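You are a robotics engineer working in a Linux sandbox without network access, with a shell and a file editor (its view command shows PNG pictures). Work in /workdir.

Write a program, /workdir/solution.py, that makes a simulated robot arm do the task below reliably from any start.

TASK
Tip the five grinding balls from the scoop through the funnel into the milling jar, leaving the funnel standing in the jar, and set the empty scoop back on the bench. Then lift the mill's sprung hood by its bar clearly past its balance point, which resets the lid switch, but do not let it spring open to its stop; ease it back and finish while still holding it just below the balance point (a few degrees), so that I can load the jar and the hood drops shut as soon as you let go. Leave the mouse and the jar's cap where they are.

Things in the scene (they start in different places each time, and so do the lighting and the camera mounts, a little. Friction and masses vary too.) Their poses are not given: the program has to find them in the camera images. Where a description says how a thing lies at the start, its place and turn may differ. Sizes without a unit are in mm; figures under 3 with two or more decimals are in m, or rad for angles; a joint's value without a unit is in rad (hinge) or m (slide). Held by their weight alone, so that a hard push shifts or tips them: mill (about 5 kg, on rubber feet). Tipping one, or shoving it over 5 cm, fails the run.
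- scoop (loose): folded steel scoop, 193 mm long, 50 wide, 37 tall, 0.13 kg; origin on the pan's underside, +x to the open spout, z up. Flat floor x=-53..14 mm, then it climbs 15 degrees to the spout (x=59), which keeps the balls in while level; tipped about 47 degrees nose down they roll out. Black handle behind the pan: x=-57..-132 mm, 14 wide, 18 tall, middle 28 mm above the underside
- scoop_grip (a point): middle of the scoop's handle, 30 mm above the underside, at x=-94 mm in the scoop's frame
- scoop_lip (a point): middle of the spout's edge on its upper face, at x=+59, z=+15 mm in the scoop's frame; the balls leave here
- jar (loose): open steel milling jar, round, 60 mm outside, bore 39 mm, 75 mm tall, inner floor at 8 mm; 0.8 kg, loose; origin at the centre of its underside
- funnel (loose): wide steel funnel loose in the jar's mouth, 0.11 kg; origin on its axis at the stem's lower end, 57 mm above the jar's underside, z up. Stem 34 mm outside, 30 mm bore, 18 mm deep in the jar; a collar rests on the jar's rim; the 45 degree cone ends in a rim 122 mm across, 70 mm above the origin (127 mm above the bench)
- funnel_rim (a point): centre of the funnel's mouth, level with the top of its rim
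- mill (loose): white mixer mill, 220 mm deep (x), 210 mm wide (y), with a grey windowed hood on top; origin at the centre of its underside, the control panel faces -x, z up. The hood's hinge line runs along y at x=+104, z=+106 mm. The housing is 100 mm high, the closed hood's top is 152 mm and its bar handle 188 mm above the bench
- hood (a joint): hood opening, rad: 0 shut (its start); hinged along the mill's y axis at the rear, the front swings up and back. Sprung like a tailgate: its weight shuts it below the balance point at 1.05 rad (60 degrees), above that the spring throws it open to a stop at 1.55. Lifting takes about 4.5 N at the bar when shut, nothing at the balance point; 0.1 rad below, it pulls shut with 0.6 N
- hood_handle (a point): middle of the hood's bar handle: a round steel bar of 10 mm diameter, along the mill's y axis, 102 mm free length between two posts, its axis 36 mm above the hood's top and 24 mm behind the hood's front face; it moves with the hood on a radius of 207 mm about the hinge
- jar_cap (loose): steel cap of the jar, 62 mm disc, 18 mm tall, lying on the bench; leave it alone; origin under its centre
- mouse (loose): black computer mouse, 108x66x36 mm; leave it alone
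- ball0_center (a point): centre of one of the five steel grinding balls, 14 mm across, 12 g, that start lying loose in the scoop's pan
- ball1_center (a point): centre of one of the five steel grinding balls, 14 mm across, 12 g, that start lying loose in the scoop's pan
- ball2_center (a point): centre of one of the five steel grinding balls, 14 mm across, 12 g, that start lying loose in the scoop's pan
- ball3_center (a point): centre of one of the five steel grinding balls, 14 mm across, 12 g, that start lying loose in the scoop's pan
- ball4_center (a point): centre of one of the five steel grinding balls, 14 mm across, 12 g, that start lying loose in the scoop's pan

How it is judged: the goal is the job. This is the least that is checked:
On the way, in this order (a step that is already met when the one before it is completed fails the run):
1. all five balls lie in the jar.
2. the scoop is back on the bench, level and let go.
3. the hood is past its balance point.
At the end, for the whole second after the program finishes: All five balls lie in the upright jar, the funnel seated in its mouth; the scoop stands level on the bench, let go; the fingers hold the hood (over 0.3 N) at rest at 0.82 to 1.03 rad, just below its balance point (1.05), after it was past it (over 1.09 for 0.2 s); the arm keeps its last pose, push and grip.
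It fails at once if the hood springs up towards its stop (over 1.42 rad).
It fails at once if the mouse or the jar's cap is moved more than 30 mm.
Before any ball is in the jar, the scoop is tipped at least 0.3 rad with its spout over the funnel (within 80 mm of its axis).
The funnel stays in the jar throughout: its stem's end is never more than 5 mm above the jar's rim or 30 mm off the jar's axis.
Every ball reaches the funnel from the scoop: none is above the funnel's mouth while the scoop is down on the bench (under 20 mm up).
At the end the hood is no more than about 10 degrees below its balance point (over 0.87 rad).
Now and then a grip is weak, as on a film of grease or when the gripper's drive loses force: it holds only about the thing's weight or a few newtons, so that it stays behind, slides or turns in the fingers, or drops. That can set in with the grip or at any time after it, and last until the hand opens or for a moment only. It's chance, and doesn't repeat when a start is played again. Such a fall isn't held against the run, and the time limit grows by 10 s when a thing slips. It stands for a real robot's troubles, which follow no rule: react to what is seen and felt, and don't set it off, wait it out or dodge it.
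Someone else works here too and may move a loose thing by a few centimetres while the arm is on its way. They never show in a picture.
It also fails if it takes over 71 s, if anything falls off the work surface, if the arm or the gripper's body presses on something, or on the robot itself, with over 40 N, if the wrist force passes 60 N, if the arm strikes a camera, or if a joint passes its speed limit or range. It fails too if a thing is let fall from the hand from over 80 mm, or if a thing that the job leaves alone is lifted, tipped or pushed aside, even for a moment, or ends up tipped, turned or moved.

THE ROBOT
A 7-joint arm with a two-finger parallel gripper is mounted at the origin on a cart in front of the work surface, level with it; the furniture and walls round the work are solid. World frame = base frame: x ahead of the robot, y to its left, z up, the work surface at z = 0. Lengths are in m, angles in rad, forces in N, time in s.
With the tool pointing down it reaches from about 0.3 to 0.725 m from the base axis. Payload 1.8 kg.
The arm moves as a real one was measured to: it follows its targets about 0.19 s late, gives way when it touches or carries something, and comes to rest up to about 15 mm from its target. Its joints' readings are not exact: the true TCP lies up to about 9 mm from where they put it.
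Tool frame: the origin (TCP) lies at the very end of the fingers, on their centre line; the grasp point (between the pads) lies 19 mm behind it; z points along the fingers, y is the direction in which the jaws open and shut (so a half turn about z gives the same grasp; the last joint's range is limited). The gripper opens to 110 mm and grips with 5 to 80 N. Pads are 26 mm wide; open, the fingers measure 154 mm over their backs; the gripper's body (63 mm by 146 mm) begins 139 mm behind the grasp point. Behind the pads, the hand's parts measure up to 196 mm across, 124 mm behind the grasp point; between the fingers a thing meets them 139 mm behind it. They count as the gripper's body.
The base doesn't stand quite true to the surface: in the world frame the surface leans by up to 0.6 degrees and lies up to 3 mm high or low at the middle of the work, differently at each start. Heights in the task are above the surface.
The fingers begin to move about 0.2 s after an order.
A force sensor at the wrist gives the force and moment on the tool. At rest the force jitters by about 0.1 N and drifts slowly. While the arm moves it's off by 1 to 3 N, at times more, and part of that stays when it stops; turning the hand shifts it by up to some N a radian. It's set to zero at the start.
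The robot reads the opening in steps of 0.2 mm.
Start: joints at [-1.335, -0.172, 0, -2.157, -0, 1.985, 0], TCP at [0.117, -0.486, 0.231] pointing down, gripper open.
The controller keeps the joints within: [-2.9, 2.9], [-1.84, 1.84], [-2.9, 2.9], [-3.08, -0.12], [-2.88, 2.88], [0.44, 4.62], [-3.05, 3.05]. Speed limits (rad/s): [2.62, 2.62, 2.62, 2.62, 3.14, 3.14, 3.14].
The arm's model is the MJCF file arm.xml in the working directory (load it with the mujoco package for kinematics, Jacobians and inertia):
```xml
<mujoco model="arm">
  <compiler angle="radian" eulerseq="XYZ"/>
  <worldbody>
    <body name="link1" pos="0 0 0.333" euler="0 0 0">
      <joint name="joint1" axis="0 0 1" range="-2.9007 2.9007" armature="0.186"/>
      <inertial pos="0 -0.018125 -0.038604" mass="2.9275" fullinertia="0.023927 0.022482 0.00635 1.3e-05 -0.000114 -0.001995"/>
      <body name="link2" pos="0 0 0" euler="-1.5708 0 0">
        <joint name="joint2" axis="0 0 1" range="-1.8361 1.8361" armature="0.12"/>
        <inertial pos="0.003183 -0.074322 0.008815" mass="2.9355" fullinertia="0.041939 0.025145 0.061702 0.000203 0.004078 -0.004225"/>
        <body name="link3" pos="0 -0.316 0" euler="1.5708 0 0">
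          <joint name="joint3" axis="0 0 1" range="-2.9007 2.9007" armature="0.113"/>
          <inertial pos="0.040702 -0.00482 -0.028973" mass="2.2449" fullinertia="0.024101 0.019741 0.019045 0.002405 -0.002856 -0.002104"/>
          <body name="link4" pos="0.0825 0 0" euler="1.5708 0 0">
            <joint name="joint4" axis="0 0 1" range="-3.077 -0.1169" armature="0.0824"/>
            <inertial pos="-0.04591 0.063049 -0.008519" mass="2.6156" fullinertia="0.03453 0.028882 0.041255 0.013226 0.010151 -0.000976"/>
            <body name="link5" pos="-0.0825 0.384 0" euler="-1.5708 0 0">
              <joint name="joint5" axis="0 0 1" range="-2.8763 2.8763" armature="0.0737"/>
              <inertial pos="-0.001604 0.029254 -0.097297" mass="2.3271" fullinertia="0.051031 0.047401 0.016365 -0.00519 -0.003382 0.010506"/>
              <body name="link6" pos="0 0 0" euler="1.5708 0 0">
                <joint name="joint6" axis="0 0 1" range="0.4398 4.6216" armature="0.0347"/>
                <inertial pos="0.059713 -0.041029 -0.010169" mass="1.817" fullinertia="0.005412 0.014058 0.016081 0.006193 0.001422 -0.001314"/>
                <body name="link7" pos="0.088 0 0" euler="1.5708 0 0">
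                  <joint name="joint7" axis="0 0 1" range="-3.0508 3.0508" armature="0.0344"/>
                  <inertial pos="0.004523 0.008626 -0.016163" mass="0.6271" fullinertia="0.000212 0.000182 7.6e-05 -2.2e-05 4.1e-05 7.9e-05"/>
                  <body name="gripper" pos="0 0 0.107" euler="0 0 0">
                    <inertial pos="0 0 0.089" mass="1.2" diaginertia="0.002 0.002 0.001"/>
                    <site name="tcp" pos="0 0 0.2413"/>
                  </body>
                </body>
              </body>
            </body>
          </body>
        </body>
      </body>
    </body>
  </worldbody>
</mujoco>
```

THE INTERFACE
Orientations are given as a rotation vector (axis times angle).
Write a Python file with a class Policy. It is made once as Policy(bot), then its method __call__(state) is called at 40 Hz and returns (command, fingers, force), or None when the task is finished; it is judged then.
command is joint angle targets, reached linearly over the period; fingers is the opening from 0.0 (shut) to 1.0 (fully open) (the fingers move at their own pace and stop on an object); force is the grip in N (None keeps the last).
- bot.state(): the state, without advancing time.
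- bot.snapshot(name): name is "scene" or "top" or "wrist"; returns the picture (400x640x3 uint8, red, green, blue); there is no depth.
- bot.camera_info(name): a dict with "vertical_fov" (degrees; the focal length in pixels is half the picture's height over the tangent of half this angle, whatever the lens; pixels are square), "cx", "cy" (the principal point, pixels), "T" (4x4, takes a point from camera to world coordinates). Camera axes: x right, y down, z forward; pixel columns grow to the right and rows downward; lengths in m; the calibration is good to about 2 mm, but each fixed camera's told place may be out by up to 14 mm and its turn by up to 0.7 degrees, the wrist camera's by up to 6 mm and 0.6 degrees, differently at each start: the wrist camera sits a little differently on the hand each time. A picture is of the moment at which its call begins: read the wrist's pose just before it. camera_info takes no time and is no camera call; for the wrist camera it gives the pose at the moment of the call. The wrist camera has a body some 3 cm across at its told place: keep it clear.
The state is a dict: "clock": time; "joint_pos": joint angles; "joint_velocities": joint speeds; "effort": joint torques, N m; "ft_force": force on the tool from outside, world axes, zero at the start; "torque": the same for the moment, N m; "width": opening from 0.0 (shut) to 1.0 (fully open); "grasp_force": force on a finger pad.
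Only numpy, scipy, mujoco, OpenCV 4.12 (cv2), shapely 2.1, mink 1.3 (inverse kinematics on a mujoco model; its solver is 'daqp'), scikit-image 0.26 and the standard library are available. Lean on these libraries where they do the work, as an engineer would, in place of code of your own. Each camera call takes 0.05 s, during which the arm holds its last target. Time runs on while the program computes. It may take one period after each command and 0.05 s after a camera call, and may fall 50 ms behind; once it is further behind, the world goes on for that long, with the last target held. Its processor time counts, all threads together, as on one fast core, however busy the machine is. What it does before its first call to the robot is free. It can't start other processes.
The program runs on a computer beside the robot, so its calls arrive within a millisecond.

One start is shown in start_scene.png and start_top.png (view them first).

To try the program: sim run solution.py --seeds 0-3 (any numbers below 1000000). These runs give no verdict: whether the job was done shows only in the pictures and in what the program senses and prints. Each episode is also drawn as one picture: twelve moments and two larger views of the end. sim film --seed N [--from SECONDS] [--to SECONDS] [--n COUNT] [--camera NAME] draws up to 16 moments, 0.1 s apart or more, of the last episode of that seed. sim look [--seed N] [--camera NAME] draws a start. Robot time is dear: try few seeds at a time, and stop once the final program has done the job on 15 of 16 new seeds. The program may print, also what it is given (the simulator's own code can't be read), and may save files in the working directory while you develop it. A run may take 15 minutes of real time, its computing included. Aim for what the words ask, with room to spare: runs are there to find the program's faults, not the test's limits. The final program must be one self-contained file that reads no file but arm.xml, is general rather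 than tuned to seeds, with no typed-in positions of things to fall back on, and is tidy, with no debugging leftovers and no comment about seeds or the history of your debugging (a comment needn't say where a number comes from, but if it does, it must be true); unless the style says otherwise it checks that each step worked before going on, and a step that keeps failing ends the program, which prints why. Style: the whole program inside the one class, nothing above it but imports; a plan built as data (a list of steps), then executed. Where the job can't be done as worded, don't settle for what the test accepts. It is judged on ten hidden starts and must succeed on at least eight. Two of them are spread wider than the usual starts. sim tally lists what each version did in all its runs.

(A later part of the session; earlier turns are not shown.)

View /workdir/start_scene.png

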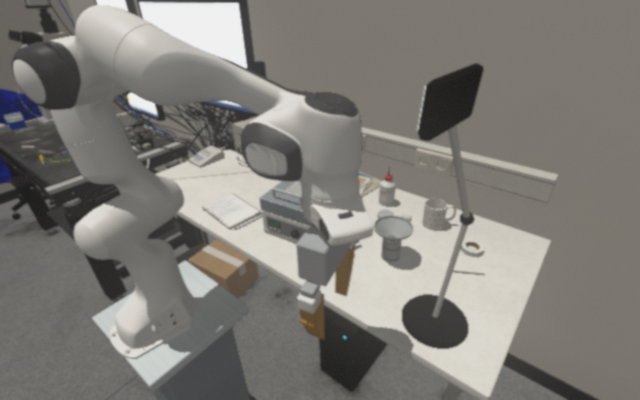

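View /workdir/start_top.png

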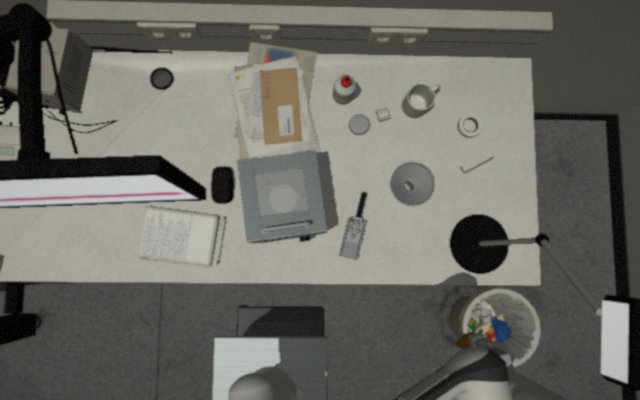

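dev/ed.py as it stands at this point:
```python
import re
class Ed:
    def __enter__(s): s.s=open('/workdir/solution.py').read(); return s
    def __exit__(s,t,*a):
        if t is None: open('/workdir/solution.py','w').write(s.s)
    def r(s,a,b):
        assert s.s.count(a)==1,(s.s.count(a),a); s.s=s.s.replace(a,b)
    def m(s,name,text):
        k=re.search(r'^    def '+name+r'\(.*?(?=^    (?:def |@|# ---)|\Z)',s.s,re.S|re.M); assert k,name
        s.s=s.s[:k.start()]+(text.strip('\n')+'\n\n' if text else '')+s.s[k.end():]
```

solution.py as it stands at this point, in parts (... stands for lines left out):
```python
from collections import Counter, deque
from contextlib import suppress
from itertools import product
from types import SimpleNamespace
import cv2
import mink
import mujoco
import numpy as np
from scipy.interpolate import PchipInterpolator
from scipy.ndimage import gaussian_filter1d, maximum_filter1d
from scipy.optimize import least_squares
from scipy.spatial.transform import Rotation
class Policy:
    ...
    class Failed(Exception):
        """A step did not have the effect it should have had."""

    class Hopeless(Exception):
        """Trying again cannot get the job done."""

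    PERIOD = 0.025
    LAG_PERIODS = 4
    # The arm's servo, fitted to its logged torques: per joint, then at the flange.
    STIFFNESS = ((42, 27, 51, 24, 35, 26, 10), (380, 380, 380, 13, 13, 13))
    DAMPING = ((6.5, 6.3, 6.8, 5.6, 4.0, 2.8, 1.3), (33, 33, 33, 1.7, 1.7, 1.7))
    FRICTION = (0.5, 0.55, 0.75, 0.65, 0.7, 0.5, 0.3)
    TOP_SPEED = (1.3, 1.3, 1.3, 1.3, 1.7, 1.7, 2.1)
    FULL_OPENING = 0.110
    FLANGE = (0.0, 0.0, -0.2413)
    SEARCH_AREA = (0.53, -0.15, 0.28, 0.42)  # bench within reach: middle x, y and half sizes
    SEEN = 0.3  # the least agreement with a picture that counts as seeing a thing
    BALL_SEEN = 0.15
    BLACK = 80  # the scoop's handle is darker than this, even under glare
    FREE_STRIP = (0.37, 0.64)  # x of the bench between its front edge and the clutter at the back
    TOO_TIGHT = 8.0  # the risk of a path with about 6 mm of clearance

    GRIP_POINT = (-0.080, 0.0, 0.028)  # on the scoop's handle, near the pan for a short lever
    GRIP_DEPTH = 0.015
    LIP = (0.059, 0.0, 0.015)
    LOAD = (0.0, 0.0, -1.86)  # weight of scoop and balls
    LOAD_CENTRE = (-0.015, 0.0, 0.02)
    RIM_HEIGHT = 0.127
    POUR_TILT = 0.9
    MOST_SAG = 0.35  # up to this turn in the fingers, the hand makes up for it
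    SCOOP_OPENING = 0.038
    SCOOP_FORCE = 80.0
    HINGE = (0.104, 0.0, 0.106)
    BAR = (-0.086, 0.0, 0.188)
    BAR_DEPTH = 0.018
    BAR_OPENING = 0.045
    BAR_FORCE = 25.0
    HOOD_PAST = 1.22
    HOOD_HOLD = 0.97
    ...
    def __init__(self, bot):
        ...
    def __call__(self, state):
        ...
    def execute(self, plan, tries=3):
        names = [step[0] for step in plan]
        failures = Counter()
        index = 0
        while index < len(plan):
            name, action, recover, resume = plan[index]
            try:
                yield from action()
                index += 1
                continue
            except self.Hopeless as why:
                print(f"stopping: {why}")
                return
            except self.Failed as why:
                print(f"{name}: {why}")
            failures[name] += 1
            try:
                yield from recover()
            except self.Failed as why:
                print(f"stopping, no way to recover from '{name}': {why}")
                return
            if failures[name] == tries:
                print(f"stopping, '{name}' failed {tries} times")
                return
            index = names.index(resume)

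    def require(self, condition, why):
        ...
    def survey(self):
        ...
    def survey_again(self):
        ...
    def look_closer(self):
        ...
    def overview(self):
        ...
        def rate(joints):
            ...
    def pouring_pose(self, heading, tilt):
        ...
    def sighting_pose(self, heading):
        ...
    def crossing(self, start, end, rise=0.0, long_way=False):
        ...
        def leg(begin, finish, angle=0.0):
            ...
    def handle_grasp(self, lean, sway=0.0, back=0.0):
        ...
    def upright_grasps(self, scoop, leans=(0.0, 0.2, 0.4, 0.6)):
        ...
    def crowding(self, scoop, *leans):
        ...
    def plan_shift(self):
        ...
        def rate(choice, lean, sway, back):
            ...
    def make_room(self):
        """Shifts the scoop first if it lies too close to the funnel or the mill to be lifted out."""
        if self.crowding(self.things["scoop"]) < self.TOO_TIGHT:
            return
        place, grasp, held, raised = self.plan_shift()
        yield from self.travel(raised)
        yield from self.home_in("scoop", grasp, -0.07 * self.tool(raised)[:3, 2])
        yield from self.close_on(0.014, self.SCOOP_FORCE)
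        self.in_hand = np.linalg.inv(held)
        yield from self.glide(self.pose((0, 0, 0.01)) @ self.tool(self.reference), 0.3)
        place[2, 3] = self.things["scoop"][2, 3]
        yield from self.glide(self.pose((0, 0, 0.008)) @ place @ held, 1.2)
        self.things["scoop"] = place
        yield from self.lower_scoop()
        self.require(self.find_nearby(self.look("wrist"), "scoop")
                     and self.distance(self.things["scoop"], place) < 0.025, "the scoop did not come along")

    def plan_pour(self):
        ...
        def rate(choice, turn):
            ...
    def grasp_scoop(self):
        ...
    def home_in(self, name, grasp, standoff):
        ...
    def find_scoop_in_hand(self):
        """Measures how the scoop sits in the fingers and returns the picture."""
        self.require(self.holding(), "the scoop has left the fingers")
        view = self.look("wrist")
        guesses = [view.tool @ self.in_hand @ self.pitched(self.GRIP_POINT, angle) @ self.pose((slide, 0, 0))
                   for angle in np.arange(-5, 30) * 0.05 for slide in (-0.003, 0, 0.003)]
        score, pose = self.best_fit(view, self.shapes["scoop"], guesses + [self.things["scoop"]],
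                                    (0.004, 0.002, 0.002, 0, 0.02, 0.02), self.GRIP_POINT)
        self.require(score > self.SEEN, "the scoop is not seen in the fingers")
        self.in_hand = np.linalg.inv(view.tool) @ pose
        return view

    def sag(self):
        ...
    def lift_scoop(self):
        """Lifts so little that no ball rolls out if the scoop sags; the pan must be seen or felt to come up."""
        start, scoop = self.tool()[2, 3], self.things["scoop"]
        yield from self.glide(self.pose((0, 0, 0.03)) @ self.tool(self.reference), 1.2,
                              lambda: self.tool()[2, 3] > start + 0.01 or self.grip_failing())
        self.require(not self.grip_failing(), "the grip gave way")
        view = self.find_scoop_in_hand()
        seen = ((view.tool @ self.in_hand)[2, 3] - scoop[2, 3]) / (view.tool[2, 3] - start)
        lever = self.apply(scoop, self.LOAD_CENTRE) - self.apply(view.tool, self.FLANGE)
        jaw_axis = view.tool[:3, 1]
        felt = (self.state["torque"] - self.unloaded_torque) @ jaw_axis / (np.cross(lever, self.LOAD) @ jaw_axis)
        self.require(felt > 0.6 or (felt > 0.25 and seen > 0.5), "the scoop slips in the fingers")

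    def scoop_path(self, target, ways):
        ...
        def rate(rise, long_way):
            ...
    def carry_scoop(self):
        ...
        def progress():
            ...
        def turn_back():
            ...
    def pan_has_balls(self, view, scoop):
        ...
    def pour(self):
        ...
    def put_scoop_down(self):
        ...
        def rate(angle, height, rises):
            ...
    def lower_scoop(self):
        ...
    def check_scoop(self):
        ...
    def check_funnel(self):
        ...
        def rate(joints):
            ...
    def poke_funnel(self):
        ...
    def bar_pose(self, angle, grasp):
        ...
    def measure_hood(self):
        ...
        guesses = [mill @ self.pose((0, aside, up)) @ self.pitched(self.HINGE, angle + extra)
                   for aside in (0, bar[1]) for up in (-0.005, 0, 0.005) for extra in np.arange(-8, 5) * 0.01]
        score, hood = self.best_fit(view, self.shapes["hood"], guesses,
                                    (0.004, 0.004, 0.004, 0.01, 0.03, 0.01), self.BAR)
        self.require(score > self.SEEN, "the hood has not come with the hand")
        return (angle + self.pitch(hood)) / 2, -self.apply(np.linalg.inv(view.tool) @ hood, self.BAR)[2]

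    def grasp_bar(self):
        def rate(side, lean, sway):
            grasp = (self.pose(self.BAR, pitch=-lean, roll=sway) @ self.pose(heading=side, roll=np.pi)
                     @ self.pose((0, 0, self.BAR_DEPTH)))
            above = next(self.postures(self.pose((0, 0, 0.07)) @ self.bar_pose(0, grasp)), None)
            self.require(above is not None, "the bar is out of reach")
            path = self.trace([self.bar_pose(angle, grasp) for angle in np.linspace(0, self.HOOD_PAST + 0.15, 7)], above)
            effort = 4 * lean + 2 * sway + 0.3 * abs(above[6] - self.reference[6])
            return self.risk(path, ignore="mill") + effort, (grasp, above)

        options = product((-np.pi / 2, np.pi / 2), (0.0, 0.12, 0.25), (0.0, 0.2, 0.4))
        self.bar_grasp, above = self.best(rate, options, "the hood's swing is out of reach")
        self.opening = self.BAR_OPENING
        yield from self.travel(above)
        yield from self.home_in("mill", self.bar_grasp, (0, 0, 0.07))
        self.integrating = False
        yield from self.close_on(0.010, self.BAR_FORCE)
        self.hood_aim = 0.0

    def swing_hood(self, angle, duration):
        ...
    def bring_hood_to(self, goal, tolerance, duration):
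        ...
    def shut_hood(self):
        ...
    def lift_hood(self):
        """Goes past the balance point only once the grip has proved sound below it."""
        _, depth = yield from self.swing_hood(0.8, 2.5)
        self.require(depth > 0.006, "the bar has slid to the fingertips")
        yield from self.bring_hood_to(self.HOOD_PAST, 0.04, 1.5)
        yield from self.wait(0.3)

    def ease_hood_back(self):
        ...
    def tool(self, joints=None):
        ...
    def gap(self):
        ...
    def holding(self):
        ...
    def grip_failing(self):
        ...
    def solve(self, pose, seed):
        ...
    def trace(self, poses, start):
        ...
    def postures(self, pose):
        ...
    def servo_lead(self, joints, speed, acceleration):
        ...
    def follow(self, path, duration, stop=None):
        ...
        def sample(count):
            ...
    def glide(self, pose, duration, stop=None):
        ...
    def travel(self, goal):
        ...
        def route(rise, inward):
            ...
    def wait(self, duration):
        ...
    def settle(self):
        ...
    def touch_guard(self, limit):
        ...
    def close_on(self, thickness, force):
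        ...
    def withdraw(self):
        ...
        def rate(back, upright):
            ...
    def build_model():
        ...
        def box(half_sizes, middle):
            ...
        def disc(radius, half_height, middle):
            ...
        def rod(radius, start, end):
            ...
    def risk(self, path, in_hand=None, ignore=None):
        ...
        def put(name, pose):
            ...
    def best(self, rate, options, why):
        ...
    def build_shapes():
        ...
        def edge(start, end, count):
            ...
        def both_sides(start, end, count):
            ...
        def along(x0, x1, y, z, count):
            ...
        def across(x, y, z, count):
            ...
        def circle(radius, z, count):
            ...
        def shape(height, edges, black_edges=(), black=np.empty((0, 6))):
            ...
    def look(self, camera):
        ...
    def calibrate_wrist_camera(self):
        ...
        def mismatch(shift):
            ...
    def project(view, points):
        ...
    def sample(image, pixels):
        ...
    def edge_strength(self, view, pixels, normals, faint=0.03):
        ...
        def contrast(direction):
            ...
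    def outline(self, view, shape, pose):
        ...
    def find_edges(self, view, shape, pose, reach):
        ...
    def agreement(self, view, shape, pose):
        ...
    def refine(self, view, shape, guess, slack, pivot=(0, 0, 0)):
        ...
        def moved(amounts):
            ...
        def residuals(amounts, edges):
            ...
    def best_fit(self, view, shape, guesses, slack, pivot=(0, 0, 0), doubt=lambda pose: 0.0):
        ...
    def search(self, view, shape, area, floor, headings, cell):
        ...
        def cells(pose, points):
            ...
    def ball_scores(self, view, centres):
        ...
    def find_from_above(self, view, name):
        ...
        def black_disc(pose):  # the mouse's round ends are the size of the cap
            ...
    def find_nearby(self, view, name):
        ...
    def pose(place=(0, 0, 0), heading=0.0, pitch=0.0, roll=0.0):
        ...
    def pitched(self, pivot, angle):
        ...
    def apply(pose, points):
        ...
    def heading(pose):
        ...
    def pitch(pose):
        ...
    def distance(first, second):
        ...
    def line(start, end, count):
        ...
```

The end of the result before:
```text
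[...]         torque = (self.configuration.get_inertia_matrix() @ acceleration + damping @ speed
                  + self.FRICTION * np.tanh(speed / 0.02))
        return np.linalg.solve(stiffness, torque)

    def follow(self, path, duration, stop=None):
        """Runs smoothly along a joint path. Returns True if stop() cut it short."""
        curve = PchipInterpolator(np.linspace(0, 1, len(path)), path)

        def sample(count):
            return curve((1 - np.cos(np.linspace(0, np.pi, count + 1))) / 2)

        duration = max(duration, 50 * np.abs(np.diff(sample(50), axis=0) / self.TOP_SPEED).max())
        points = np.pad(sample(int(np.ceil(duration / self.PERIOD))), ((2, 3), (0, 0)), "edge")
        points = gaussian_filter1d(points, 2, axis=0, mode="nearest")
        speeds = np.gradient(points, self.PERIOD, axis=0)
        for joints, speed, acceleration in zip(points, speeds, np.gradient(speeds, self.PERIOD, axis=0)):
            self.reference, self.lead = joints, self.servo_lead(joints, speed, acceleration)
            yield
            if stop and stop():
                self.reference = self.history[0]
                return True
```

```bash
cd /workdir; export OMP_NUM_THREADS=1; cat > dev/x.py <<'E'
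from ed import Ed
with Ed() as e:
    e.r('''        self.in_hand = np.linalg.inv(held)
''','''        self.require(not self.grip_failing(), "the grip gave way")
        self.in_hand = np.linalg.inv(held)
''')
    e.r('''        self.things["scoop"] = place
''','''        self.require(self.holding(), "the scoop has left the fingers")
        self.things["scoop"] = place
''')
    e.r('''        self.require(depth > 0.006, "the bar has slid to the fingertips")
''','''        self.require(depth > 0.006, "the bar has slid to the fingertips")
        self.require(not self.grip_failing(), "the grip gave way")
''')
    e.r('''            path = self.trace([self.bar_pose(angle, grasp) for angle in np.linspace(0, self.HOOD_PAST + 0.15, 7)], above)
''','''            angles = np.linspace(0, self.HOOD_PAST + 0.15, 7)
            path = self.trace([self.bar_pose(angle, grasp) for angle in angles], above)
''')
    e.r('''    def grasp_bar(self):
''','''    def grasp_bar(self):
        """Takes the bar with a slant of the hand that stays in reach and clear over the whole swing."""
''')
    e.r('''                yield from action()
''','''                yield from action()
                print(f"{self.state['clock']:.1f} s {name}: ok")
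''')
    e.r('print(f"{name}: {why}")','''print(f"{self.state['clock']:.1f} s {name}: {why}")''')
    e.r("# The arm's servo, fitted to its logged torques: per joint, then at the flange.","# The arm's servo, roughly as fitted to its logged torques: per joint, then at the flange.")
    e.r("0.7, 0.5, 0.3)\n","0.7, 0.5, 0.3)  # kept below the fit, so as not to overshoot\n")
    e.r("BALL_SEEN = 0.15","BALL_SEEN = 0.15  # the same for a ball's outline")
    e.s=e.s.rstrip()+'\n'
E
python dev/x.py; (cat solution.py; sed "s/SEED/36/; s/WEAK/None/" dev/wrap.txt; cat <<'E'
_Q=Policy
class Policy(_Q):
    dropped=False
    def __call__(s,st):
        o=super().__call__(st)
        if o and s.step=='lift hood':
            if not s.dropped: s.dropped=st['clock']
            if .7<st['clock']-s.dropped<1.6: o=(o[0],.2,o[2])
        return o
E
) > dev/w.py; sim run dev/w.py --seeds 36 | tee dev/o.txt; t=$(grep 'check funnel: ok' dev/o.txt | awk '{print $1}'); sim film --seed 36 --from $t --to $t --n 1 --camera wrist; python -c "
import cv2,glob;print([cv2.imread(f).shape for f in glob.glob('pics/part_*_36.png')])"
```

```text
seed 36: ran (67.93 s, 5.58 s of it while the program computed)
  peaks (forces smoothed over 0.04 s; joint_speed as a share of its limit): {'wrist_N': 13.55, 'joint_speed': 0.65}
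  printed:
    0.1 s calibrate: ok
    1.2 s survey: ok
    3.4 s look closer: ok
    14.8 s make room: ok
    15.3 s plan pour: ok
    25.1 s grasp scoop: ok
    26.0 s lift scoop: ok
    28.5 s carry scoop: ok
    35.2 s pour: ok
    41.3 s put scoop down: ok
    41.3 s check scoop: ok
    43.1 s check funnel: ok
    48.8 s grasp bar: ok
    51.6 s lift hood: the bar has slid to the fingertips
    59.0 s grasp bar: ok
    64.3 s lift hood: ok
    done: holding the hood at 0.98 rad
    66.6 s ease hood back: ok
    END ease hood back 66.6
seed 36 drawn, picture: /workdir/pics/film_25_36.png
1 run
picture: /workdir/pics/part_2_36.png
[(450, 1200, 3)]
```

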